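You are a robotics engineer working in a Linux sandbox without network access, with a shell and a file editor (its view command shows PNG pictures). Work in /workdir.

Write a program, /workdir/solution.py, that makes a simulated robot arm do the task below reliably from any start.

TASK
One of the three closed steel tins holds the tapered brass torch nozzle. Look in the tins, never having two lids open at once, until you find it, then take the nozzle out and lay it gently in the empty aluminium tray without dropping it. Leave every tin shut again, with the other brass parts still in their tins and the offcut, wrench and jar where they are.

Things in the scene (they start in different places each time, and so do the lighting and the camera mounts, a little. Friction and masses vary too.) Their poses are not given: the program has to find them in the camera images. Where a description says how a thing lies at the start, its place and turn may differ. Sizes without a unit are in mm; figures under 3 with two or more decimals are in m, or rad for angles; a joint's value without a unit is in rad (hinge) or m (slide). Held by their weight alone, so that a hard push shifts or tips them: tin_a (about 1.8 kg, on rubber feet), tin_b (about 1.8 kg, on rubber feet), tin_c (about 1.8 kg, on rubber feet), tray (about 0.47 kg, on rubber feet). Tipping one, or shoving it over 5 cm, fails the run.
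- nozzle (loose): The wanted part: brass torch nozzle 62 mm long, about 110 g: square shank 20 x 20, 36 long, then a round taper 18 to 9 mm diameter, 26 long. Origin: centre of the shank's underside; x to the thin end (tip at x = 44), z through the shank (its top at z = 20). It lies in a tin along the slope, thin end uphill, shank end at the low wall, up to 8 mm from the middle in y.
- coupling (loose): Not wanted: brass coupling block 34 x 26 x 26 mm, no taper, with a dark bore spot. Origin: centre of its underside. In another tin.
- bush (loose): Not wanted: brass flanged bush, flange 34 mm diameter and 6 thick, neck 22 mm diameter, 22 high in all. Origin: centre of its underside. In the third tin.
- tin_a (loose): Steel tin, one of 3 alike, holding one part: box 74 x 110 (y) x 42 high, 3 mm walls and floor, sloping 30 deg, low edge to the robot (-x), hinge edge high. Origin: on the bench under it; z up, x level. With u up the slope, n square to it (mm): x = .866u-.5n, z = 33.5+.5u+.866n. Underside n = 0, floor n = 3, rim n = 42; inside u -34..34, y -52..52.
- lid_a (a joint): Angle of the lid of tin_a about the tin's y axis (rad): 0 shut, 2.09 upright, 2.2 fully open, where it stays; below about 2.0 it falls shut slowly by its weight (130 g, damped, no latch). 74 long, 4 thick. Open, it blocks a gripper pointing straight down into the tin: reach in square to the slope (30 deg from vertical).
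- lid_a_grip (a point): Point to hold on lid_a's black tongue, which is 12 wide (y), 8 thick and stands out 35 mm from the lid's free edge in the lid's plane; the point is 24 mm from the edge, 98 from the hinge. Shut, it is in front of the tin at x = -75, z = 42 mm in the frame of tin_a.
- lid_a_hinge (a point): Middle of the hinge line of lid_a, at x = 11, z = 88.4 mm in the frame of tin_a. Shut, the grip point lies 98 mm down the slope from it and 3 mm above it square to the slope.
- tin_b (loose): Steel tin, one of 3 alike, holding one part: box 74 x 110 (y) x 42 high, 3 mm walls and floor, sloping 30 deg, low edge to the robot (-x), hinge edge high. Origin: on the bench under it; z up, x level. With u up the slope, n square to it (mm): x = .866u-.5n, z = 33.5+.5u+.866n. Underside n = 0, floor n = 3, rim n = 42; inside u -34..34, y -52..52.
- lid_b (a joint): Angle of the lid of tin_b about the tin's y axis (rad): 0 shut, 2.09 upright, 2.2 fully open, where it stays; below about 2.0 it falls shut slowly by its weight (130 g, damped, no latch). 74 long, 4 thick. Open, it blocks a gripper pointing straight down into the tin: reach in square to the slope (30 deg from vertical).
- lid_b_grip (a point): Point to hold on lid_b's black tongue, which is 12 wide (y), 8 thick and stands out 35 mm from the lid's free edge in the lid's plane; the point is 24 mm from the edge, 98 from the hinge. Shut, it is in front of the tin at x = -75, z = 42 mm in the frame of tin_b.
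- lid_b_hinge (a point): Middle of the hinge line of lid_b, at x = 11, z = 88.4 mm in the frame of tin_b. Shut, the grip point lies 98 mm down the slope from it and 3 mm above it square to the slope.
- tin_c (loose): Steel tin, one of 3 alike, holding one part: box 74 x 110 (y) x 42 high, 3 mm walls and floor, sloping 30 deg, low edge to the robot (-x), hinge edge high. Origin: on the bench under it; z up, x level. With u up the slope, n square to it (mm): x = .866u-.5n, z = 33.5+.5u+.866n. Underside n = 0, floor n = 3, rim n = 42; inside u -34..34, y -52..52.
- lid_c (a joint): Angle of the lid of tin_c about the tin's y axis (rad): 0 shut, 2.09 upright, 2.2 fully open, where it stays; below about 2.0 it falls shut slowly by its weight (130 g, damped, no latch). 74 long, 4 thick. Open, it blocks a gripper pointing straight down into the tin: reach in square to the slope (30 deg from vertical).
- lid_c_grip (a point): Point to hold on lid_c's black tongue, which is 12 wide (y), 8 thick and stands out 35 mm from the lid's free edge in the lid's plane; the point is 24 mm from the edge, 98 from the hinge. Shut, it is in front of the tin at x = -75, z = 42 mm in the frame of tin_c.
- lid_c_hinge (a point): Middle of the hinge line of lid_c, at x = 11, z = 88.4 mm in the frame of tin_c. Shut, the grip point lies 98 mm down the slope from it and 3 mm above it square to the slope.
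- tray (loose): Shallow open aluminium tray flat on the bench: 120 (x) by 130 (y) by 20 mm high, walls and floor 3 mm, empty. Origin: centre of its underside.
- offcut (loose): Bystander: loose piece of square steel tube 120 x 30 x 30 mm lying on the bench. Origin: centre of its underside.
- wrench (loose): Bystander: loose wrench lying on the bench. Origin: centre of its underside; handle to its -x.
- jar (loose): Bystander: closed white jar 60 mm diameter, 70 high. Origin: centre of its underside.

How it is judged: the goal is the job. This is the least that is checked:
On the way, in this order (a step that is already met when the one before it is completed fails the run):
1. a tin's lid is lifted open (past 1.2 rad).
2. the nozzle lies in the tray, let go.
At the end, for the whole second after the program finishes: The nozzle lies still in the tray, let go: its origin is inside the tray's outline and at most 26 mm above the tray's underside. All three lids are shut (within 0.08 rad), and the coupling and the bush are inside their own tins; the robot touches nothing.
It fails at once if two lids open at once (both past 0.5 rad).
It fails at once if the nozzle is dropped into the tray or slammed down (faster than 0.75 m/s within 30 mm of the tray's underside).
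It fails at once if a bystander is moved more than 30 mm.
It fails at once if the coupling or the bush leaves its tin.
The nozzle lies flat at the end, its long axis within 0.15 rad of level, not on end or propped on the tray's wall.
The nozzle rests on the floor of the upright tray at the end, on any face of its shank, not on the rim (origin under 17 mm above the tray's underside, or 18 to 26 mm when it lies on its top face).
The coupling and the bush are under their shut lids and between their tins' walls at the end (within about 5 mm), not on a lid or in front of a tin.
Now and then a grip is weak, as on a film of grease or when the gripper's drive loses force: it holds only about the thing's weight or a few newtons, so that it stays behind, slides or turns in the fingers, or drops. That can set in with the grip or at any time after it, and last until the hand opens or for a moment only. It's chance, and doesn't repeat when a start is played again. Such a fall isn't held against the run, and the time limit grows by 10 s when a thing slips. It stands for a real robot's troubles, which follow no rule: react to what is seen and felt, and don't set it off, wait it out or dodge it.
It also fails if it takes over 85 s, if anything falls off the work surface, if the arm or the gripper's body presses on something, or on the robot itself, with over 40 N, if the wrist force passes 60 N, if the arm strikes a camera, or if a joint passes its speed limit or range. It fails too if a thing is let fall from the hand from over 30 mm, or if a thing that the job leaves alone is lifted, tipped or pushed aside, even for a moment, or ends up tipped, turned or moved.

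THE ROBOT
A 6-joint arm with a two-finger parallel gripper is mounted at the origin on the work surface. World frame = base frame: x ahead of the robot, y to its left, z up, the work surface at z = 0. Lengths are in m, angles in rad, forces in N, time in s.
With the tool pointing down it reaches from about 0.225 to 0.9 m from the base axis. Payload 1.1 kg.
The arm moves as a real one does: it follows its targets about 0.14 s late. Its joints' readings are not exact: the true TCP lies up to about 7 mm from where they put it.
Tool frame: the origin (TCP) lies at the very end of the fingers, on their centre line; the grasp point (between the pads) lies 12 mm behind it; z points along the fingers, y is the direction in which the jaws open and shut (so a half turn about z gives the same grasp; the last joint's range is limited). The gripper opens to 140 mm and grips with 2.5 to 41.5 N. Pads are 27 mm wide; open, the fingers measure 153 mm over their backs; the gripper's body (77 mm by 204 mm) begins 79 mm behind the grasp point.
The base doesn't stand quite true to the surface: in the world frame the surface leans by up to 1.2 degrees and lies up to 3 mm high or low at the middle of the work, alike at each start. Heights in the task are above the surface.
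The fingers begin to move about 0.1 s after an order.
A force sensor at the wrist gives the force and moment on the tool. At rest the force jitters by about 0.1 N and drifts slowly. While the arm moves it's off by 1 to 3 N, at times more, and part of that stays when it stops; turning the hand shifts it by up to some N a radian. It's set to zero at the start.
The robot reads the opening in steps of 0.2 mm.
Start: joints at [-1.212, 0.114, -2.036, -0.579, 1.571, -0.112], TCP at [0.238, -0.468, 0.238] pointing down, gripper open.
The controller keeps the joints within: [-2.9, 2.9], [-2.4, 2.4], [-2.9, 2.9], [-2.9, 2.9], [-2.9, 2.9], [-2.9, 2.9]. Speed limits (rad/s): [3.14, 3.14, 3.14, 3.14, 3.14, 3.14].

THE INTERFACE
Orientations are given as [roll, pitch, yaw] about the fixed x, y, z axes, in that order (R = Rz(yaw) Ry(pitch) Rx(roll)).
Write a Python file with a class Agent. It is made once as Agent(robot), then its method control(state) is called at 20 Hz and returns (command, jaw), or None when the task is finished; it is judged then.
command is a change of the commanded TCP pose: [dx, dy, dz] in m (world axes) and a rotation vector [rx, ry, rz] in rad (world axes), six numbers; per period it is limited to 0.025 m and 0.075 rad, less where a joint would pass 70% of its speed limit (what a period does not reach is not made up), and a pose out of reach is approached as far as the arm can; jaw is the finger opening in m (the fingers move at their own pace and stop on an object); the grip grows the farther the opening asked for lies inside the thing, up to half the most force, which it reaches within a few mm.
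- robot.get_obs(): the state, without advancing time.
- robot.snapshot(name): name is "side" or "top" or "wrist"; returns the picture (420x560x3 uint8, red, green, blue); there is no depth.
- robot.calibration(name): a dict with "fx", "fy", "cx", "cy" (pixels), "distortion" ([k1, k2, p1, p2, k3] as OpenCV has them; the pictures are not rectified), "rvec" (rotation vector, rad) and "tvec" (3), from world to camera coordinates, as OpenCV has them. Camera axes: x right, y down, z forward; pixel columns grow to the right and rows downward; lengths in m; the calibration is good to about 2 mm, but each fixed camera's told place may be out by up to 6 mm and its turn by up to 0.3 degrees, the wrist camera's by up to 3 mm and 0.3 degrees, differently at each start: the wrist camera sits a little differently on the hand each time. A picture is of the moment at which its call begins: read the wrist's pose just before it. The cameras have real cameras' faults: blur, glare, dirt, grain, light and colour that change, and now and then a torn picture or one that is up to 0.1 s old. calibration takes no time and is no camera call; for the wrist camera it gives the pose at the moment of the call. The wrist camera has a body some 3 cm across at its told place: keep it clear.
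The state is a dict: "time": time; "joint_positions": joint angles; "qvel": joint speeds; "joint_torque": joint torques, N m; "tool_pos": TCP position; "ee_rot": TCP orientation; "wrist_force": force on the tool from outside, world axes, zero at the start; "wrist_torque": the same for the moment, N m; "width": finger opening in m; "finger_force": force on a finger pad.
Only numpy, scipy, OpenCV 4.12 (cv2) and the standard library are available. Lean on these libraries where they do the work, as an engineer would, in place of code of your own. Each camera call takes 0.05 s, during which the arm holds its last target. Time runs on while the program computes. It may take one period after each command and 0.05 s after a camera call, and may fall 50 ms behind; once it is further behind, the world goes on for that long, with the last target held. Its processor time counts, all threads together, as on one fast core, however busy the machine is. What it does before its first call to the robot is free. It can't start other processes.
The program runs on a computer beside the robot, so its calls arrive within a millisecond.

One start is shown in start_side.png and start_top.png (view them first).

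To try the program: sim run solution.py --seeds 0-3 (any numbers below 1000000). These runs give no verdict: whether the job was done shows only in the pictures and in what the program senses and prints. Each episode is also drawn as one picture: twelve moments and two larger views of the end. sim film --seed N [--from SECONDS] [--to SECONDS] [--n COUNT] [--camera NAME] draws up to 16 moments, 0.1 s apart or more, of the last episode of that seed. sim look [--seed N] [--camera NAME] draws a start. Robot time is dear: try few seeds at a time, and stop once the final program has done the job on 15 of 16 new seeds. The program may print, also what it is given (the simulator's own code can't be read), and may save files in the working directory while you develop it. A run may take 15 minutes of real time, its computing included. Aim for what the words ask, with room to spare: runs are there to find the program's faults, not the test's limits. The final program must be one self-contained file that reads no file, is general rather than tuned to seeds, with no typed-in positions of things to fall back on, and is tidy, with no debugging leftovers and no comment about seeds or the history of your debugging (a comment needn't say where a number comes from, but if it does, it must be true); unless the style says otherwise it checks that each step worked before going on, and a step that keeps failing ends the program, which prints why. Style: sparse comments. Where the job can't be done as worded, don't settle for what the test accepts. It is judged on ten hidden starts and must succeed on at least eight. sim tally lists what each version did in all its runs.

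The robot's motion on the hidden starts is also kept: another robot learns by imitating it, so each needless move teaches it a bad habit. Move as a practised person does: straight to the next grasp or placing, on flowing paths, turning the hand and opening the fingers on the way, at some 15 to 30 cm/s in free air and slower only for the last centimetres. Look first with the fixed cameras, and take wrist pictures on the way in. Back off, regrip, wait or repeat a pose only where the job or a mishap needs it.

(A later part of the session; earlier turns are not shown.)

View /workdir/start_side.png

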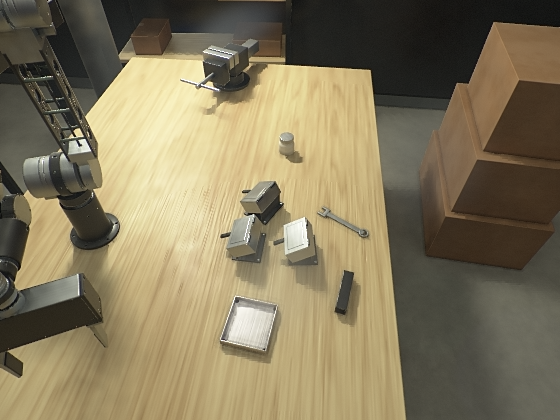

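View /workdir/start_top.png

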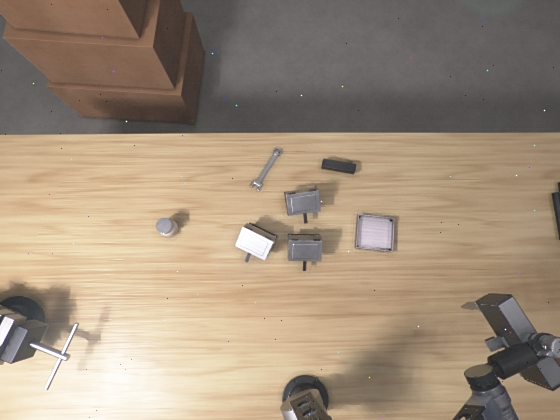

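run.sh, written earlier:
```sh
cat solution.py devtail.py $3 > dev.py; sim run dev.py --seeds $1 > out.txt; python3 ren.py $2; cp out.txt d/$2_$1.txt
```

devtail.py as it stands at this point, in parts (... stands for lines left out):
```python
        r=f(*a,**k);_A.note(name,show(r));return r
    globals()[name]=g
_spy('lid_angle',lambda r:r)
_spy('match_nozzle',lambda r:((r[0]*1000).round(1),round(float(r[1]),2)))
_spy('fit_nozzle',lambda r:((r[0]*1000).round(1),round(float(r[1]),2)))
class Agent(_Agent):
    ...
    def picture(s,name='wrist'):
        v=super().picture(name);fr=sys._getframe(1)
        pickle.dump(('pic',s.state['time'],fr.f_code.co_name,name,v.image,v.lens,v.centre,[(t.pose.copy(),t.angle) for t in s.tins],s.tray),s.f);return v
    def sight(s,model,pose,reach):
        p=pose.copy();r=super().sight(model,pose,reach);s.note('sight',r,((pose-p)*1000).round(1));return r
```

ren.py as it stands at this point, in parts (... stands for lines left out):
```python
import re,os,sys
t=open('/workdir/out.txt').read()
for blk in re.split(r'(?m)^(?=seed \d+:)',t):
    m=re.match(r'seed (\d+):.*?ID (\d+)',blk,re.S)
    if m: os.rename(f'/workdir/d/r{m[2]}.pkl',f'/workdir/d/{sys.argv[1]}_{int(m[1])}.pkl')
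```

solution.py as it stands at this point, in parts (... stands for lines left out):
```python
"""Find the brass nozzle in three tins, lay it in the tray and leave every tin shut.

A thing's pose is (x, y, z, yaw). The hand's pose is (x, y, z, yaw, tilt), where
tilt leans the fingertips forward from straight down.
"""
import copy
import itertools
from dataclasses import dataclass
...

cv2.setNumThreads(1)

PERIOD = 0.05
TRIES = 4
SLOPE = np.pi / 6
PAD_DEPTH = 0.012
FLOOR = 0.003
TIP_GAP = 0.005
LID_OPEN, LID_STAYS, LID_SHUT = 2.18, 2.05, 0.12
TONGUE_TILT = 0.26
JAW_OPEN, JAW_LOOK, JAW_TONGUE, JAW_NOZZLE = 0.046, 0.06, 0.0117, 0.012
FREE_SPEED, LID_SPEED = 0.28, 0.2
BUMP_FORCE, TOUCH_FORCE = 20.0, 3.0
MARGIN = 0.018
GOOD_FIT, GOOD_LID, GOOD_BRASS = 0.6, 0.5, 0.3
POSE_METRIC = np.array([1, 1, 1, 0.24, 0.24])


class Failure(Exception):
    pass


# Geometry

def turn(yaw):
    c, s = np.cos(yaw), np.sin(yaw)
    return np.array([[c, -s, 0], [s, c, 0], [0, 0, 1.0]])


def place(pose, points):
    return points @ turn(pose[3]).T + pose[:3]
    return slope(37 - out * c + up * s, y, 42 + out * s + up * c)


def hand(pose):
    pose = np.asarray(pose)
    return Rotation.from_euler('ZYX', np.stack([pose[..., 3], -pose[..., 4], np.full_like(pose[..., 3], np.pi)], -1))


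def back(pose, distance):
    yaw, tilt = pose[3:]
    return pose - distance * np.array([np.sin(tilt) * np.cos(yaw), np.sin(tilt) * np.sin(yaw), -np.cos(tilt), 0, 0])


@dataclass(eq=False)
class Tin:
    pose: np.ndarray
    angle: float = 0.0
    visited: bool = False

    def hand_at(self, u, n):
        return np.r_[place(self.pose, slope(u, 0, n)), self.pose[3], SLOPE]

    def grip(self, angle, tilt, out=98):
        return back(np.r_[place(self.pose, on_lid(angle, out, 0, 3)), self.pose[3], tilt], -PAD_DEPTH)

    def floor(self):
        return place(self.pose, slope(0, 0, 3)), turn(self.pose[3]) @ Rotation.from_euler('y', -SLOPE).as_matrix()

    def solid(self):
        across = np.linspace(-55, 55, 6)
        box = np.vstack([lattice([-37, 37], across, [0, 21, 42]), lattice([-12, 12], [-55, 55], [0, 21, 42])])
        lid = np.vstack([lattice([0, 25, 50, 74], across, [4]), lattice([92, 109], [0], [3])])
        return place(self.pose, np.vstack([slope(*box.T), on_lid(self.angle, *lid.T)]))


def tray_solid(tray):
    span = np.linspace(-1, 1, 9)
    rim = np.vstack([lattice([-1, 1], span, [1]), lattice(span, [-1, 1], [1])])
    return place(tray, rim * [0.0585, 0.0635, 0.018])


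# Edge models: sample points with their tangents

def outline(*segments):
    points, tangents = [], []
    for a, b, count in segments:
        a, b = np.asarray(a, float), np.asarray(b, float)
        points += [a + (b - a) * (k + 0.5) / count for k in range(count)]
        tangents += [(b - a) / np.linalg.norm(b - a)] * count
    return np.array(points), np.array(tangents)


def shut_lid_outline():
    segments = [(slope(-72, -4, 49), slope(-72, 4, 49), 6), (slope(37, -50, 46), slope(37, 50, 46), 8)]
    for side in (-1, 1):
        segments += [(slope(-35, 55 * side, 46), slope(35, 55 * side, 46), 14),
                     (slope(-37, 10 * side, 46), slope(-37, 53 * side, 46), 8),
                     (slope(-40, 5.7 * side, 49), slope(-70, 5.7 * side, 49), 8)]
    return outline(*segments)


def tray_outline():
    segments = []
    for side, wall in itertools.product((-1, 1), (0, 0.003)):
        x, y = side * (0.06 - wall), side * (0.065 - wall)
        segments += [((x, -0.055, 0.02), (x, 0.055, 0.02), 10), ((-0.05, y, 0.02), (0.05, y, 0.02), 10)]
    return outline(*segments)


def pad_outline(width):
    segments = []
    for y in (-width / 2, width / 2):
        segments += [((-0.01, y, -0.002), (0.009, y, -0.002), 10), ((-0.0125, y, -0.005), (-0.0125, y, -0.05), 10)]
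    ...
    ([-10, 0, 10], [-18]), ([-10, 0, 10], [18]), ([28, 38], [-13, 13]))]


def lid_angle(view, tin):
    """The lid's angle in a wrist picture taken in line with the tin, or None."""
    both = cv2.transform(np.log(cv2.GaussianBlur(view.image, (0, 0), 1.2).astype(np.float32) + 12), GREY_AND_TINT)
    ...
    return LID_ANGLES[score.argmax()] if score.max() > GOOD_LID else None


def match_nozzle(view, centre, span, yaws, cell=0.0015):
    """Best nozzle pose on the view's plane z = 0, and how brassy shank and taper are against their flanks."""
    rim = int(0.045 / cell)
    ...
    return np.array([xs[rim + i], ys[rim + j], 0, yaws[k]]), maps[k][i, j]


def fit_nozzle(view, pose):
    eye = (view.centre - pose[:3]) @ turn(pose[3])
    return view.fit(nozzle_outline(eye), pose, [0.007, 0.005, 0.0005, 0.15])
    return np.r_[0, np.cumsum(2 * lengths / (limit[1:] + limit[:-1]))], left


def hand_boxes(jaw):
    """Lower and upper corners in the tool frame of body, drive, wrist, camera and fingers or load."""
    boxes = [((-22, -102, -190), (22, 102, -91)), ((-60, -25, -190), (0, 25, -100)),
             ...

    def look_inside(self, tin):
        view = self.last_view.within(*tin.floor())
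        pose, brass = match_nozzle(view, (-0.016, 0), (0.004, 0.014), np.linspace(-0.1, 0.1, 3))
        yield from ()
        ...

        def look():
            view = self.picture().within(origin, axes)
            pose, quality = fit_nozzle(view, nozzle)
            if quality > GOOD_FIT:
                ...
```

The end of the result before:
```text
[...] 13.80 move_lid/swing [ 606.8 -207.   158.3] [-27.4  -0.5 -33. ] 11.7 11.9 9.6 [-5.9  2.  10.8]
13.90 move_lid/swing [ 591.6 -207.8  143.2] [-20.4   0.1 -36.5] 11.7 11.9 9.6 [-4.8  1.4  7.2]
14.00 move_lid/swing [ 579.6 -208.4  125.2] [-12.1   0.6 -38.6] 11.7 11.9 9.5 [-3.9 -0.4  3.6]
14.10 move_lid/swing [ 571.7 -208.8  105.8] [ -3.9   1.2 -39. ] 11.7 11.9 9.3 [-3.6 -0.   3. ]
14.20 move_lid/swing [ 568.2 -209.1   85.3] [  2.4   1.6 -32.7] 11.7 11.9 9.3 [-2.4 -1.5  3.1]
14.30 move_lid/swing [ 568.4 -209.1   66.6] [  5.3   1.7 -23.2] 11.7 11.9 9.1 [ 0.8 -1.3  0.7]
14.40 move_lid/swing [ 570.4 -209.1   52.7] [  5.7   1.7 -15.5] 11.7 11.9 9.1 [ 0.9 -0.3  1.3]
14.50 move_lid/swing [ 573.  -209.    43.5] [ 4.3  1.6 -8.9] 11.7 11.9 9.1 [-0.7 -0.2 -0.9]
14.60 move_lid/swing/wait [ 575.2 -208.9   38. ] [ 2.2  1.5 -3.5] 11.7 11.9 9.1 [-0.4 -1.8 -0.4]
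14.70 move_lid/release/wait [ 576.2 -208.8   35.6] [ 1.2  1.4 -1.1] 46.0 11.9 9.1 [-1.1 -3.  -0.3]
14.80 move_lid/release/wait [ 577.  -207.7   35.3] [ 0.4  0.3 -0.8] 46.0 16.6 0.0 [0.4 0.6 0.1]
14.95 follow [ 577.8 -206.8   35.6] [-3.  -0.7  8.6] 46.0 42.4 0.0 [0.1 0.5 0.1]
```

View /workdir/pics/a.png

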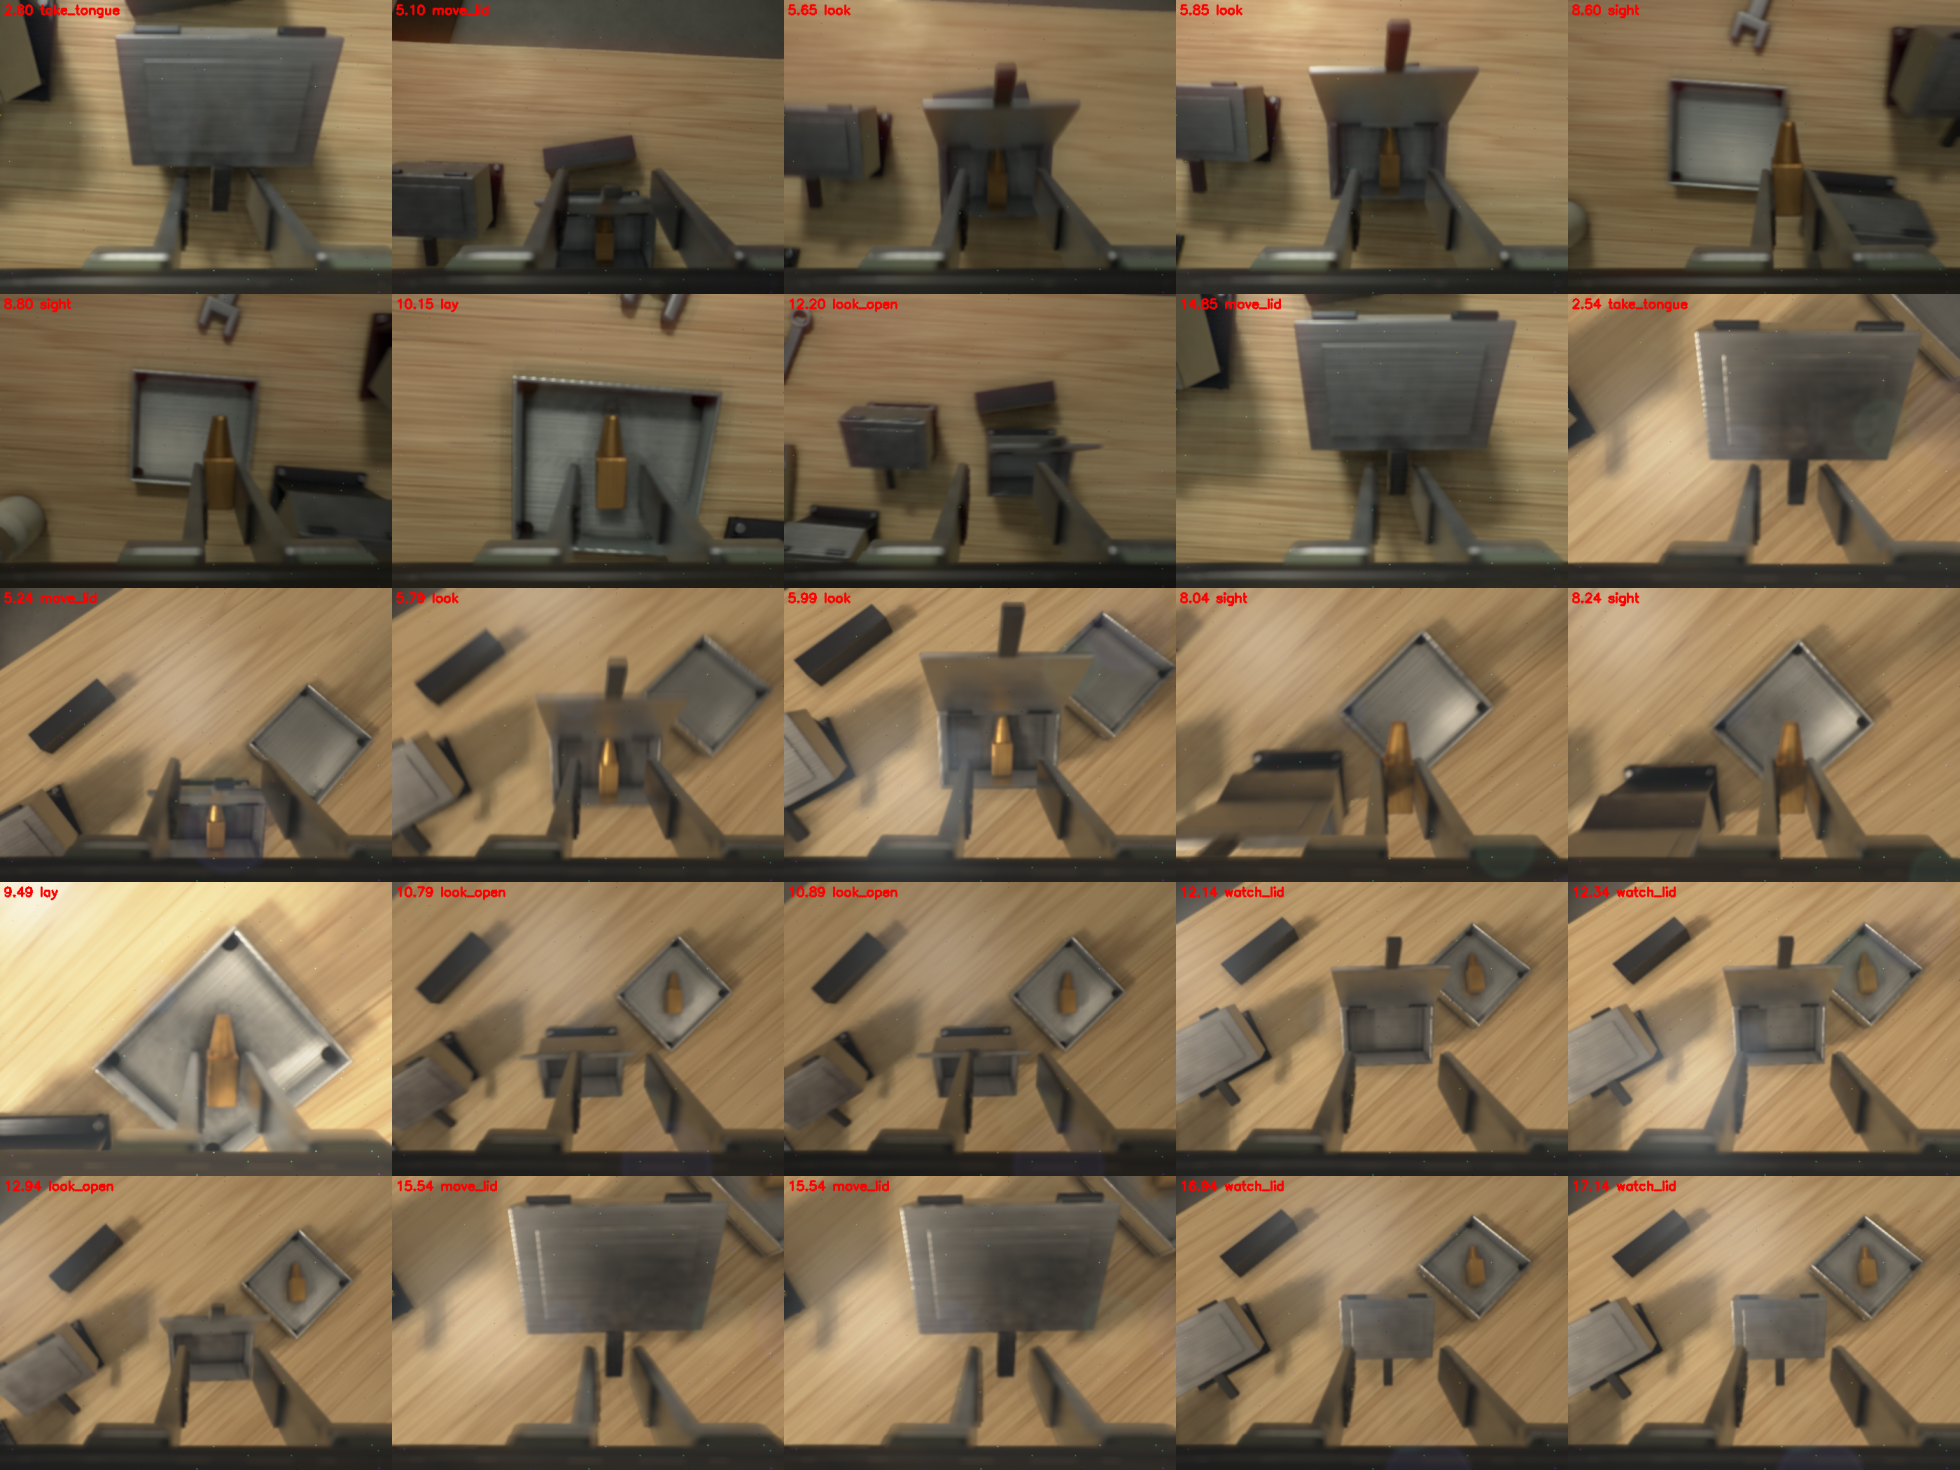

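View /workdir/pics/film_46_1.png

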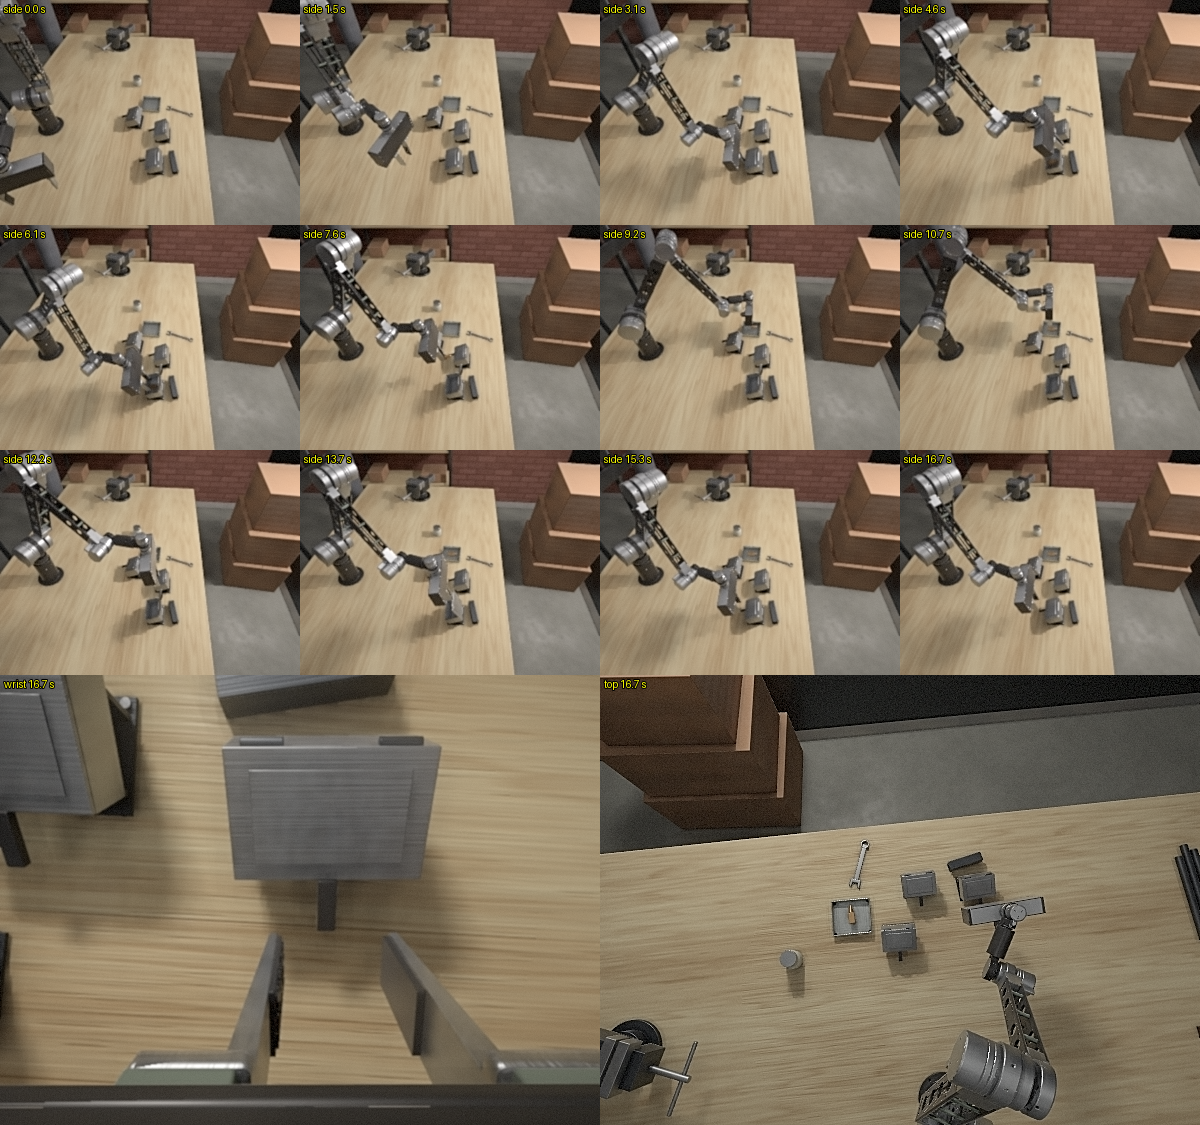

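```bash
cd /workdir; python3 - <<'E'
s=open('solution.py').read()
def rep(a,b,n=1):
    global s
    assert s.count(a)>=1,a
    s=s.replace(a,b)
def between(a,b,new):
    global s
    i=s.index(a);j=s.index(b,i) if b else len(s)
    s=s[:i]+new+s[j:]
between('"""Find the brass','import copy','''"""Find the brass nozzle in three tins, lay it in the tray and leave every tin shut.

A thing's pose is (x, y, z, yaw). The hand's pose is (x, y, z, yaw, tilt, roll),
where tilt leans the fingertips forward from straight down.
"""
''')
between('PERIOD = ','# Geometry','''PERIOD = 0.05
TRIES = 4
SLOPE = np.pi / 6
PAD_DEPTH = 0.012
TRAY_FLOOR = 0.003
TIP_GAP = 0.005
LID_OPEN, LID_STAYS, LID_SHUT = 2.18, 2.05, 0.12
TONGUE_TILT = 0.26
JAW_OPEN, JAW_LOOK, JAW_TONGUE, JAW_NOZZLE = 0.046, 0.06, 0.01178, 0.012
FREE_SPEED, LID_SPEED = 0.28, 0.18
BUMP_FORCE, TOUCH_FORCE = 20.0, 3.0
MARGIN = 0.02
MAX_TWIST = 2.0
GOOD_FIT, GOOD_LID = 0.6, 0.42
NOT_NOZZLE, LIKE_NOZZLE, SURELY_NOZZLE, NOZZLE_ON_WOOD = 0.22, 0.28, 0.36, 0.1
POSE_METRIC = np.array([1, 1, 1, 0.24, 0.24, 0.24])


class Mishap(Exception):
    """A step went wrong and may be tried again."""


class Failure(Exception):
    """The job cannot go on."""


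''')
between('def hand(pose)','# Edge models','''def hand(pose):
    return Rotation.from_euler('ZYX', pose[..., 3:] * [1, -1, 1] + [0, 0, np.pi])


def back(pose, distance):
    pose = pose.copy()
    pose[..., :3] -= hand(pose).apply([0, 0, distance])
    return pose


def twist(pose):
    """The hand's yaw from the arm's plane, which the last joint has to supply."""
    return pose[..., 3] - np.arctan2(pose[..., 1], pose[..., 0])


def frame_points(half_x, half_y, heights):
    span = np.linspace(-1, 1, 10)
    return np.vstack([lattice([-half_x, half_x], span * half_y, heights),
                      lattice(span[1:-1] * half_x, [-half_y, half_y], heights)])


@dataclass
class Surface:
    """A plane that the nozzle can lie on, reaching span to either side of its origin."""
    origin: np.ndarray
    axes: np.ndarray
    span: tuple


@dataclass
class Nozzle:
    surface: Surface
    pose: np.ndarray

    def grasp(self, along, swivel):
        position = self.surface.origin + self.surface.axes @ place(self.pose, np.array([along, 0, TIP_GAP]))
        yaw, pitch, roll = Rotation.from_matrix(self.surface.axes @ turn(self.pose[3] + swivel)).as_euler('ZYX')
        return np.r_[position, yaw, -pitch, roll]

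    def lies_in(self, tray):
        ends = place(self.pose, lattice([-0.018, 0.044], [0], [0])) @ self.surface.axes.T + self.surface.origin
        return bool(np.all(abs((ends - tray[:3]) @ turn(tray[3])) < [0.057, 0.062, 0.012]))


@dataclass
class Tin:
    pose: np.ndarray
    angle: float = 0.0
    visits: int = 0

    def hand_at(self, u, n):
        return np.r_[place(self.pose, slope(u, 0, n)), self.pose[3], SLOPE, 0]

    def grip(self, angle, tilt):
        return back(np.r_[place(self.pose, on_lid(angle, 98, 0, 3)), self.pose[3], tilt, 0], -PAD_DEPTH)

    def surface(self):
        """The floor of an open tin, the lid of a shut one."""
        axes = turn(self.pose[3]) @ Rotation.from_euler('y', -SLOPE).as_matrix()
        return Surface(place(self.pose, slope(0, 0, 3 if self.angle else 46)), axes, (0.028, 0.045))

    def solid(self):
        lid = np.vstack([lattice([0, 18, 37, 56, 74], np.linspace(-55, 55, 7), [4]), lattice([92, 109], [0], [3])])
        box = frame_points(35.5, 53.5, [0, 21, 42])
        return place(self.pose, np.vstack([slope(*box.T), on_lid(self.angle, *lid.T)]))


''')
between('def lid_angle','# Paths','''def lid_angle(view, tin, least=0.0):
    """The lid's angle in a wrist picture taken in line with the tin, or None."""
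    both = cv2.transform(np.log(cv2.GaussianBlur(view.image, (0, 0), 1.2).astype(np.float32) + 12), GREY_AND_TINT)
    edges = [cv2.magnitude(*cv2.split(cv2.Sobel(both, -1, 1 - axis, axis, scale=1 / 8))) for axis in (0, 1)]
    edges = [cv2.dilate(edge / (edge + 0.03), None) for edge in edges]
    marks = np.array([cv2.remap(edges[axis], view.project(place(tin.pose, points)).astype(np.float32), None,
                                cv2.INTER_LINEAR).mean(1) for axis, points in LID_MARKS])
    score = (marks.mean(0) + marks.min(0)) / 2 * (LID_ANGLES >= least)
    return LID_ANGLES[score.argmax()] if score.max() > GOOD_LID else None


def brassiness(colours):
    return np.log((colours[..., 0] + colours[..., 1]) / (2 * colours[..., 2]))


def match_nozzle(view, surface, yaws, ground=-1.0):
    """The best place for the nozzle, and how much brassier shank and taper are there than their flanks."""
    cell, rim = 0.002, 22
    xs, ys = (cell * np.arange(-int(span / cell) - rim, int(span / cell) + rim + 1) for span in surface.span)
    colours = view.within(surface.origin, surface.axes).rectified(xs, ys, 0.015)
    brass = np.maximum(cv2.blur(brassiness(colours), (2, 2)), ground)
    maps = []
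    for yaw in yaws:
        on, beside = (np.array([gather(brass, yaw, points, cell)[rim:-rim, rim:-rim] for points in group])
                      for group in (ON_NOZZLE, BESIDE_NOZZLE))
        maps.append((3 * on.min(0) + on.mean(0)) / 4 - (beside.max(0) + beside.mean(0)) / 2)
    k, i, j = np.unravel_index(np.argmax(maps), np.shape(maps))
    return Nozzle(surface, np.array([xs[rim + i], ys[rim + j], 0, yaws[k]])), maps[k][i, j]


def fit_nozzle(view, nozzle):
    view = view.within(nozzle.surface.origin, nozzle.surface.axes)
    eye = (view.centre - nozzle.pose[:3]) @ turn(nozzle.pose[3])
    return view.fit(nozzle_outline(eye), nozzle.pose, [0.007, 0.006, 0.0005, 0.15])


def spot_nozzle(view, surfaces):
    """The nozzle lying any way round on the first of the surfaces that shows it, or None."""
    wood = float(np.median(brassiness(view.image[:340:6, ::6] + 12.0)))
    for surface in surfaces:
        nozzle, brass = match_nozzle(view, surface, np.linspace(-np.pi, np.pi, 30, endpoint=False), wood)
        if brass > NOZZLE_ON_WOOD:
            nozzle.pose, quality = fit_nozzle(view, nozzle)
            if quality > GOOD_FIT:
                return nozzle
    return None


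''')
between('def hand_boxes',None,'''def hand_boxes(jaw, loaded):
    """Lower and upper corners, in the tool frame, of body, drive, wrist, camera, fingers and load."""
    boxes = [((-22, -102, -190), (22, 102, -91)), ((-60, -25, -190), (0, 25, -100)),
             ((-40, -40, -300), (40, 40, -190)), ((20, -36, -195), (91, 4, -153))]
    gap = jaw * 500
    for side, (thickness, reach) in itertools.product((-1, 1), ((8, 0), (16, -45))):
        near, far = sorted((side * gap, side * (gap + thickness)))
        boxes.append(((-14, near, -91), (14, far, reach)))
    if loaded:
        boxes.append(((-40, -gap, -15), (40, gap, 5)))
    return np.array(boxes, np.float32) / 1000


def clearance(poses, solids, jaw, loaded=False):
    """The distance from the hand to the nearest solid point, for each pose."""
    local = (solids - poses[:, None, :3]) @ hand(poses).as_matrix()
    local = np.ascontiguousarray(local.transpose(2, 0, 1), np.float32)
    nearest = np.inf
    for low, high in hand_boxes(jaw, loaded)[..., None, None]:
        outside = np.maximum(np.maximum(low - local, local - high), 0)
        nearest = np.minimum(nearest, (outside ** 2).sum(0).min(1))
    return np.sqrt(nearest)


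class Agent:
    """The job is a generator that sets self.pose and self.jaw and yields once a period."""

    def __init__(self, robot):
        self.robot = robot
        self.state = robot.get_obs()
        self.pose = np.r_[self.state['tool_pos'], self.state['ee_rot'][2], 0, 0]
        self.sent = self.pose.copy()
        self.jaw = self.state['width']
        self.shift = np.zeros(6)
        self.velocity = np.zeros(3)
        self.mount_error = np.zeros(3)
        self.bench = 0.0
        self.overhang = 0.0
        self.tins, self.tray, self.last_view = [], None, None
        self.steps = self.job()

    def control(self, state):
        self.velocity = (state['tool_pos'] - self.state['tool_pos']) / max(state['time'] - self.state['time'], PERIOD)
        self.state = state
        try:
            next(self.steps)
        except StopIteration:
            return None
        except (Mishap, Failure) as why:
            print('Stopped:', why)
            return None
        step = self.pose - self.sent
        step /= max(1, np.linalg.norm(step[:3]) / 0.024, np.linalg.norm(step[3:]) / 0.07)
        rotation = hand(self.sent + step) * hand(self.sent).inv()
        self.sent = self.sent + step
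        return np.r_[step[:3], rotation.as_rotvec()], self.jaw

    def job(self):
        self.find_things()
        self.calibrate_wrist()
        nozzle = None
        while nozzle is None:
            tin = min(self.tins, key=lambda tin: (tin.visits, np.linalg.norm(tin.pose[:2] - self.pose[:2])))
            if tin.visits == 2:
                raise Failure('the nozzle was not seen in any tin')
            tin.visits += 1
            yield from self.move_lid(tin, LID_OPEN)
            nozzle = yield from self.look_inside(tin)
            if nozzle is not None:
                yield from self.transfer(tin, nozzle)
            yield from self.move_lid(tin, 0)
        yield from self.follow(curve(self.pose, back(self.pose, 0.07)), creep=FREE_SPEED)
        print('Done: the nozzle is in the tray and the tins are shut')

    # Looking

    def picture(self, name='wrist'):
        calibration = self.robot.calibration(name)
        view = View(self.robot.snapshot(name), calibration)
        if name == 'wrist':
            view.centre -= hand(self.pose).apply(self.mount_error)
            self.last_view = view
        return view

    def find_things(self):
        for _ in range(TRIES):
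            tins, self.tray, sure = survey(self.picture('top'), self.picture('side'))
            if sure:
                self.tins = [Tin(pose) for pose in tins]
                return
        raise Failure('the fixed cameras do not show three tins and a tray')

    def calibrate_wrist(self):
        """The pads show how the camera really sits on the hand; if they don't, the told place is kept."""
        axes = Rotation.from_euler('xyz', self.state['ee_rot']).as_matrix()
        for _ in range(TRIES):
            view = self.picture().within(self.state['tool_pos'], axes)
            pose, quality = view.fit(pad_outline(self.state['width']), np.zeros(4), [0.004, 0.004, 0.004, 0.001])
            if quality > 0.8:
                self.mount_error = pose[:3]
                return

    def sight(self, model, pose):
        """Refine a pose from the moving hand; the bench's known height tells how old the picture is."""
        found, quality = self.picture().fit(model, pose, [0.018, 0.018, 0.014, 0.14])
        if self.velocity[2] < -0.03:
            found[:3] -= self.velocity * np.clip((found[2] - self.bench) / self.velocity[2], -0.05, 0.12)
        if quality < GOOD_FIT or abs(found[2] - self.bench) > 0.009:
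            return False
        pose[:] = found
        return True

    # Moving

    def wait(self, seconds, until=lambda: False):
        end = self.state['time'] + seconds - PERIOD / 2
        while self.state['time'] < end and not until():
            yield

    def follow(self, path, speed=FREE_SPEED, creep=0.05, creep_length=0.0):
        """Run along a path, easing in any change of self.shift; yields the distance left."""
        times, left = schedule(path, speed, creep, creep_length)
        start, rest = self.state['time'] - PERIOD, self.state['wrist_force']
        self.shift, applied, now = np.zeros(6), np.zeros(6), 0
        while now < times[-1] or abs(self.shift - applied).max() > 5e-4:
            force = self.state['wrist_force'] - rest
            if np.linalg.norm(force) > BUMP_FORCE:
                self.pose[:3] = self.state['tool_pos'] + 0.008 * force / np.linalg.norm(force)
                yield from self.wait(0.4)
                raise Mishap('the hand ran into something')
            now = self.state['time'] - start
            applied += 0.35 * (self.shift - applied)
            self.pose = np.array([np.interp(now, times, column) for column in path.T]) + applied
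            yield np.interp(now, times, left)

    def solids(self):
        return np.vstack([tin.solid() for tin in self.tins] + [place(self.tray, frame_points(0.0585, 0.0635, [0.018]))])

    def route(self, goal, enter):
        """The shortest clear curve that leaves and arrives along the fingers."""
        leave = np.clip(self.bench + 0.14 - self.pose[2], 0, 0.11)
        head = [self.pose] + ([back(self.pose, leave / 2), back(self.pose, leave)] if leave > 0.01 else [])
        tail = [back(goal, enter), back(goal, enter / 2), goal]
        solids, loaded, options = self.solids(), self.holding(), []
        for height, pull in itertools.product((0, 0.2, 0.26), (0, 0.12, 0.24)):
            middle = (head[-1] + tail[0]) / 2
            middle[:2] *= 1 - pull
            controls = np.array(head + [middle] + tail)
            inner = slice(max(len(head) - 1, 1), len(head) + 2)
            controls[inner, 2] = np.maximum(controls[inner, 2], height)
            path = curve(*controls)
            room = clearance(path[::4], solids, self.state['width'] if loaded else self.jaw, loaded)
            gaps = [np.linalg.norm(path[::4, :3] - end[:3], axis=1) for end in (self.pose, goal)]
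            wanted = np.minimum(MARGIN, np.minimum(room[0] + 0.05 * gaps[0], room[-1] + 0.05 * gaps[1]))
            lack = np.maximum(wanted - room - 0.002, 0)
            options.append((np.linalg.norm(np.diff(path[:, :3], axis=0), axis=1).sum() + 20 * lack.sum(), path))
            if len(options) == 1 and lack.max() < 0.002:
                break
        return min(options, key=lambda option: option[0])[1]

    def approach(self, aim, enter, look, what, **pace):
        """Go to aim(), correcting it with look() on the way in; stops short if nothing is seen."""
        goal, seen, mark = aim(), False, 0.7 * enter
        for left in self.follow(self.route(goal, enter), **pace):
            if 0.025 < left < mark:
                good = look()
                seen, mark = seen or good, left - (0.04 if good else 0.005)
                self.shift = aim() - goal
            elif left <= 0.025 and not seen:
                raise Mishap(f'the wrist camera does not see the {what}')
            yield left

    def release(self, jaw, clear):
        self.jaw = jaw
        yield from self.wait(0.6, lambda: self.state['width'] > clear)

    def gripping(self):
        return self.state['finger_force'] > 0.2

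    def holding(self):
        return self.jaw == JAW_NOZZLE and self.state['width'] > JAW_NOZZLE + 0.003

    # Lids

    def move_lid(self, tin, target):
        for _ in range(TRIES):
            try:
                rest = yield from self.take_tongue(tin)
                yield from self.swing(tin, target, rest)
                yield from self.let_go_open(tin) if target else self.let_go_shut(tin)
            except Mishap as what:
                print('Mishap:', what)
                yield from self.watch_lid(tin)
            if tin.angle > LID_STAYS if target else tin.angle == 0:
                return
        raise Failure('a lid would not ' + ('open' if target else 'shut'))

    def take_tongue(self, tin):
        """Grip the lid's tongue; returns the wrist force read just before."""
        def aim():
            return tin.grip(tin.angle, TONGUE_TILT)

        gap = np.linalg.norm(back(self.pose, PAD_DEPTH)[:3] - back(aim(), PAD_DEPTH)[:3])
        if not tin.angle:
            self.jaw = JAW_OPEN
            yield from self.approach(aim, 0.15, lambda: self.sight(SHUT_LID, tin.pose), 'tin')
        elif gap > 0.03:
            self.jaw = JAW_OPEN
            yield from self.follow(self.route(aim(), 0.05))
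        elif gap > 0.008:
            yield from self.follow(curve(self.pose, tin.grip(tin.angle, self.pose[4])))
        self.jaw = JAW_TONGUE
        yield from self.wait(0.15)
        rest = self.state['wrist_force']
        if not tin.angle:
            pose, quality = self.picture().fit(SHUT_LID, tin.pose, [0.005, 0.005, 0.007, 0.02])
            if quality > GOOD_FIT:
                tin.pose, self.bench = pose, pose[2]
        yield from self.wait(0.8, lambda: self.gripping() and self.state['width'] < 0.0128)
        if not self.gripping():
            raise Mishap('the fingers missed the tongue')
        return rest

    def swing(self, tin, target, rest):
        """Carry the tongue round the hinge, giving way along the hinge and along the lid."""
        hinge, across = place(tin.pose, on_lid(0, 0, 0, 0)), turn(tin.pose[3])[:, 1]
        share = np.linspace(0, 1, 61)
        angles = tin.angle + share * (max(target, 0.03) - tin.angle)
        tilts = self.pose[4] + share * ((SLOPE if target else TONGUE_TILT) - self.pose[4])
        path = np.array([tin.grip(angle, tilt) for angle, tilt in zip(angles, tilts)])
        path += np.outer(np.maximum(1 - 2 * share, 0), self.pose - path[0])
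        give, missed = np.zeros(2), 0
        for _ in self.follow(path, LID_SPEED, 0.04):
            missed = 0 if self.gripping() else missed + 1
            if missed > 2:
                raise Mishap('the tongue slipped out of the fingers')
            radial = self.state['tool_pos'] - hand(self.pose).apply([0, 0, PAD_DEPTH]) - hinge
            radial -= across * (radial @ across)
            axes = np.array([across, radial / np.linalg.norm(radial)])
            force = axes @ (self.state['wrist_force'] - rest)
            give = np.clip(give + 1e-4 * (force - np.clip(force, -1.5, 1.5)), -0.004, 0.004)
            self.shift[:3] = give @ axes
            yield

    def let_go_open(self, tin):
        yield from self.wait(PERIOD)
        yield from self.release(JAW_LOOK, JAW_LOOK - 0.005)
        angle = lid_angle(self.picture(), tin, 1.8) or lid_angle(self.picture(), tin, 1.8)
        if angle is None or angle < LID_STAYS - 0.1:
            raise Mishap('the lid is not seen standing open')
        tin.angle = angle

    def let_go_shut(self, tin):
        yield from self.release(JAW_OPEN, 0.02)
        for _ in range(3):
            pose, quality = self.picture().fit(SHUT_LID, tin.pose, [0.005, 0.005, 0.007, 0.02])
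            if quality > GOOD_FIT and np.linalg.norm(pose[:3] - tin.pose[:3]) < 0.007:
                tin.angle = 0
                return
        raise Mishap('the lid is not seen shut')

    def watch_lid(self, tin):
        """Stand clear until the lid is at rest, shut or open."""
        yield from self.release(JAW_LOOK, 0.03)
        goal = tin.hand_at(10, 170)
        near = np.linalg.norm(goal[:3] - self.pose[:3]) < 0.2
        yield from self.follow(curve(self.pose, back(self.pose, 0.04), goal) if near else self.route(goal, 0.02))
        before = None
        for _ in range(25):
            yield from self.wait(0.25)
            pose, quality = self.picture().fit(SHUT_LID, tin.pose, [0.018, 0.018, 0.006, 0.14])
            angle = lid_angle(self.last_view, tin)
            if quality > 0.8 and abs(pose[2] - self.bench) < 0.007 and (angle or 0) < LID_STAYS - 0.1:
                tin.pose, tin.angle = pose, 0
                return
            if None not in (angle, before) and abs(angle - before) < 0.025 and not LID_SHUT < angle < LID_STAYS - 0.1:
                tin.angle = angle if angle > LID_SHUT else 0
                return
            before = angle
        raise Failure('a lid cannot be seen at rest')

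    # Nozzle

    def look_inside(self, tin):
        """The nozzle if this open tin holds it; looks from closer only when in doubt."""
        floor = tin.surface()
        seat = Surface(floor.origin + floor.axes @ [-0.016, 0, 0], floor.axes, (0.004, 0.014))
        yaws = np.linspace(-0.1, 0.1, 3)
        nozzle, brass = match_nozzle(self.last_view, seat, yaws)
        if brass < SURELY_NOZZLE and (brass > NOT_NOZZLE or all(other.visits for other in self.tins)):
            yield from self.follow(self.route(tin.hand_at(-11, 80), 0.04))
            yield from self.wait(0.2)
            nozzle, brass = match_nozzle(self.picture(), seat, yaws)
        if brass < LIKE_NOZZLE:
            return None
        nozzle.pose[[0, 3]] = 0
        return nozzle

    def transfer(self, tin, nozzle):
        for _ in range(TRIES + 1):
            try:
                if not self.holding():
                    yield from self.pick(nozzle)
                yield from self.lay()
                return
            except Mishap as what:
                print('Mishap:', what)
            if not self.holding():
                nozzle = yield from self.search(tin)
                if nozzle.lies_in(self.tray):
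                    return
        raise Failure('the nozzle could not be brought to the tray')

    def choose_grasp(self, nozzle):
        """Across the shank at the centre of mass if there is room, else the nearest grasp that fits."""
        options = [(along, flip + skew, jaw, abs(along - 0.005) + 0.02 * abs(skew) + 0.2 * (JAW_OPEN - jaw))
                   for along in (0.005, -0.002, 0.012) for flip in (0, np.pi) for skew in (0, -0.3, 0.3)
                   for jaw in (JAW_OPEN, 0.034)]
        options += [(0.013, side * np.pi / 2, 0.078, 0.04) for side in (-1, 1)]
        options = np.array(options)
        poses = np.array([nozzle.grasp(along, swivel) for along, swivel, _, _ in options])
        solids, room = self.solids(), np.zeros(len(options))
        for jaw in np.unique(options[:, 2]):
            some = options[:, 2] == jaw
            room[some] = np.min([clearance(back(poses[some], rise), solids, jaw) for rise in (0, 0.03)], 0)
        room[abs(twist(poses)) > MAX_TWIST] = 0
        best = np.argmin(options[:, 3] + 20 * np.maximum(0.005 - room, 0) + 0.002 * abs(twist(poses)))
        if room[best] < 0.002:
            raise Failure('the nozzle lies where the fingers cannot reach it')
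        return options[best, :3]

    def pick(self, nozzle):
        along, swivel, self.jaw = self.choose_grasp(nozzle)
        self.overhang = (0.013 - along) * np.cos(swivel)
        sideways = turn(nozzle.pose[3] + swivel)[:, 1]

        def look():
            # An old picture shifts the nozzle along the view, so only the jaws' direction is corrected.
            pose, quality = fit_nozzle(self.picture(), nozzle)
            if quality > GOOD_FIT:
                nozzle.pose[:3] += sideways * (sideways @ (pose - nozzle.pose)[:3])
            return quality > GOOD_FIT

        yield from self.approach(lambda: nozzle.grasp(along, swivel), 0.11, look, 'nozzle')
        opening, self.jaw = self.jaw, JAW_NOZZLE
        yield from self.wait(0.7, lambda: self.state['finger_force'] > 15)
        expected = 0.02 if opening <= JAW_OPEN else 0.062
        if self.state['finger_force'] < 8 or abs(self.state['width'] - expected) > 0.004:
            yield from self.release(opening, opening - 0.005)
            raise Mishap('the fingers have no firm hold of the shank')

    def tray_floor(self):
        return Surface(np.r_[self.tray[:2], self.bench + TRAY_FLOOR], turn(self.tray[3]), (0.056, 0.06))

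    def over_tray(self, x, y, yaw):
        floor = self.tray_floor()
        return np.r_[floor.origin + floor.axes @ [x, y, TIP_GAP] - self.overhang * turn(yaw)[:, 0], yaw, 0, 0]

    def lay(self):
        """Lower the nozzle until it is felt to touch, with the hand turned clear of the open lid."""
        opening = self.state['width'] + 0.024
        options = lattice([0, -0.012, 0.012], [0, -0.015, 0.015], np.linspace(-1.6, 1.6, 17))
        poses = np.array([self.over_tray(x, y, self.pose[3] + swivel) for x, y, swivel in options])
        poses[:, 2] += 0.005
        room = clearance(poses, self.solids(), opening)
        tins = np.vstack([tin.solid() for tin in self.tins if tin.angle])
        room = np.minimum(room, clearance(back(poses, 0.06), tins, opening) - 0.005)
        cost = 10 * np.maximum(MARGIN - room, 0) + abs(options) @ [0.5, 0.5, 0.01] + (abs(twist(poses)) > MAX_TWIST)
        (x, y, _), yaw = options[cost.argmin()], poses[cost.argmin(), 3]
        self.tray[2] = self.bench

        def look():
            self.sight(TRAY_RIM, self.tray)
            return True

        forces = []
        for left in self.approach(lambda: back(self.over_tray(x, y, yaw), -0.007), 0.14, look, 'tray',
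                                  creep=0.022, creep_length=0.012):
            if not self.holding():
                raise Mishap('the nozzle slipped out of the fingers')
            forces.append(self.state['wrist_force'][2])
            if left < 0.03 and forces[-1] > np.median(forces[-8:]) + TOUCH_FORCE:
                self.pose[2] = self.state['tool_pos'][2]
                break
            yield
        yield from self.release(opening, opening - 0.008)
        for _ in range(3):
            nozzle = spot_nozzle(self.picture(), [self.tray_floor()])
            if nozzle is not None and nozzle.lies_in(self.tray):
                return
        raise Mishap('the nozzle is not seen lying in the tray')

    def search(self, tin):
        """Look for the nozzle round the place where it was lost."""
        lost = self.state['tool_pos'] + 0.1 * self.velocity
        bench = Surface(np.r_[lost[:2], self.bench], np.eye(3), (0.2, 0.22))
        surfaces = [other.surface() for other in self.tins] + [self.tray_floor(), bench]
        yaw = np.arctan2(lost[1], lost[0])
        stands = [np.r_[lost[:2] + offset, 0.235, yaw, 0, 0] for offset in ((0, 0), (0.09, 0.09), (0.09, -0.09), (-0.1, 0))]
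        inside = tin.hand_at(-11, 90)
        stands.insert(0 if np.linalg.norm(lost[:2] - inside[:2]) < 0.07 else 1, inside)
        self.pose[:3] = self.state['tool_pos'] + 0.14 * self.velocity
        for stand in stands:
            self.jaw = JAW_OPEN
            yield from self.follow(self.route(stand, 0.01))
            yield from self.release(0.09, 0.085)
            for _ in range(2):
                nozzle = spot_nozzle(self.picture(), surfaces)
                if nozzle is not None:
                    return nozzle
        raise Failure('the nozzle was lost and cannot be found')
''')
open('solution.py','w').write(s)
s=open('devtail.py').read()
s=s.replace("_spy('match_nozzle',lambda r:((r[0]*1000)","_spy('match_nozzle',lambda r:((r[0].pose*1000)").replace("pose,reach)","pose)")
s+='''    def choose_grasp(s,n):
        r=super().choose_grasp(n);s.note('grasp',r.round(3));return r
'''
open('devtail.py','w').write(s)
E
cat > sm.py <<'E'
import sys,re
t=open('/workdir/out.txt').read()
for b in re.split(r'(?m)^(?=seed \d+:)',t):
    L=[l.strip() for l in b.splitlines()]
    if not L: continue
    print(L[0],L[1].split('limit): ')[-1])
    o=[]
    for l in L[2:]:
        if l.startswith(('printed','ID','seed')) or ' > ' in l: continue
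        l=re.sub(r'array|[(),]','',l);l=re.sub(r'\s+',' ',l).replace('match_nozzle','M').replace('fit_nozzle','F').replace('lid_angle','L').replace('sight ','S')
        o.append(l)
    print('    '+' | '.join(o))
E
bash run.sh 3-6 b; python3 sm.py
```

```text
seed 3: ran (15.63 s, 0.23 s of it while the program computed) {'wrist_N': 8.2, 'joint_speed': 0.49}
    1.93 STrue [ 1.2 6.4 0. 25.6] | 2.08 STrue [-1.9 -2.1 0. -0.2] | 5.13 L 2.18 | 5.13 M [ -4. -2. 0. 100.] 0.6 | 5.13 grasp [0.005 0. 0.046] | 5.73 F [-2.7 -2.6 0.4 -9.2] 0.84 | 5.93 F [-0.7 -2.5 -0.7 -2.8] 0.84 | 8.23 STrue [ -0.4 2.1 0. -24.4] | 8.43 STrue [-2.7 2.7 -0. -2.2] | 9.58 M [ -16. 8. 0. -418.9] 0.35 | 9.58 F [ -12.3 4.9 -1. -453. ] 0.79 | Done: the nozzle is in the tray and the tins are shut
seed 4: ran (15.56 s, 0.21 s of it while the program computed) {'wrist_N': 10.97, 'joint_speed': 0.38}
    1.86 STrue [ 7.6 -6.9 0. -36.2] | 2.01 STrue [-3. -2.1 0. -4.9] | 5.21 L 2.17 | 5.21 M [ -2. 2. 0. 100.] 0.64 | 5.21 grasp [0.005 0. 0.046] | 5.81 F [-1.4 1.4 -0.4 -5.5] 0.88 | 6.01 F [-1.3 1.2 -0.7 3.1] 0.88 | 8.16 STrue [ 7. -7.4 0. -58.2] | 8.36 STrue [ 3.5 2.2 0. -1.1] | 9.56 M [ -16. 4. 0. -209.4] 0.35 | 9.56 F [ -13. 2.6 -0.3 -189.6] 0.86 | Done: the nozzle is in the tray and the tins are shut
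seed 5: ran (34.08 s, 0.23 s of it while the program computed) {'wrist_N': 9.82, 'joint_speed': 0.48}
    1.53 STrue [ 2.8 -1.1 0. -20.9] | 1.68 STrue [-2.6 -1.7 -0. 3.2] | 4.88 L 2.18 | 4.88 M [-4. 8. 0. 0.] 0.32 | 6.03 M [-4. 8. 0. 0.] 0.13 | 11.73 STrue [ -0.8 -12.9 3.6 4.6] | 11.88 STrue [-0.1 6.2 0. -0.9] | 14.93 L 2.13 | 14.93 M [ 4. -4. 0. -100.] 0.1 | 19.63 STrue [ 2. 4.4 2.3 -0.5] | 19.78 STrue [ 0.1 -5.5 0. 5.4] | 22.93 L 2.13 | 22.93 M [ -2. -4. 0. 100.] 0.67 | 22.93 grasp [0.005 0. 0.046] | 23.53 F [-2.2 -6.5 -0.7 10.8] 0.93 | 23.73 F [-2.4 -6.8 -0.7 12.7] 0.84 | 26.38 SFalse [0. 0. 0. 0.] | 26.58 STrue [ 2.1 0.1 0. 23. ] | 27.73 M [ -14. 8. 0. -418.9] 0.35 | 27.73 F [ -10.9 3. -0.8 -326.7] 0.72 | Done: the nozzle is in the tray and the tins are shut
seed 6: ran (24.75 s, 0.25 s of it while the program computed) {'wrist_N': 8.79, 'joint_speed': 0.36}
    2.35 STrue [ 5.6 4.7 2.5 -74. ] | 2.50 STrue [-3.9 -5.8 -2.5 -1.9] | 5.55 L 2.17 | 5.55 M [ -4. 2. 0. -100.] 0.08 | 9.40 STrue [ -9.9 16. 2.7 -64.2] | 9.55 STrue [ 10.6 -19.8 -0.3 -9.6] | 13.25 L 2.13 | 13.25 M [ -2. 2. 0. -100.] 0.52 | 13.25 grasp [0.005 0. 0.046] | 13.85 F [ -2.4 -0.3 -0.8 -15.2] 0.86 | 14.05 F [-1.7 -0.5 0.3 -8.7] 0.95 | 16.85 STrue [-0.9 -4.1 0. 1.2] | 17.05 STrue [-0.3 2.1 0. 2.9] | 18.20 M [-12. -2. 0. 0.] 0.27 | 18.20 F [-13.7 -0.6 -0.8 -80.9] 0.86 | Done: the nozzle is in the tray and the tins are shut | 4 run
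```

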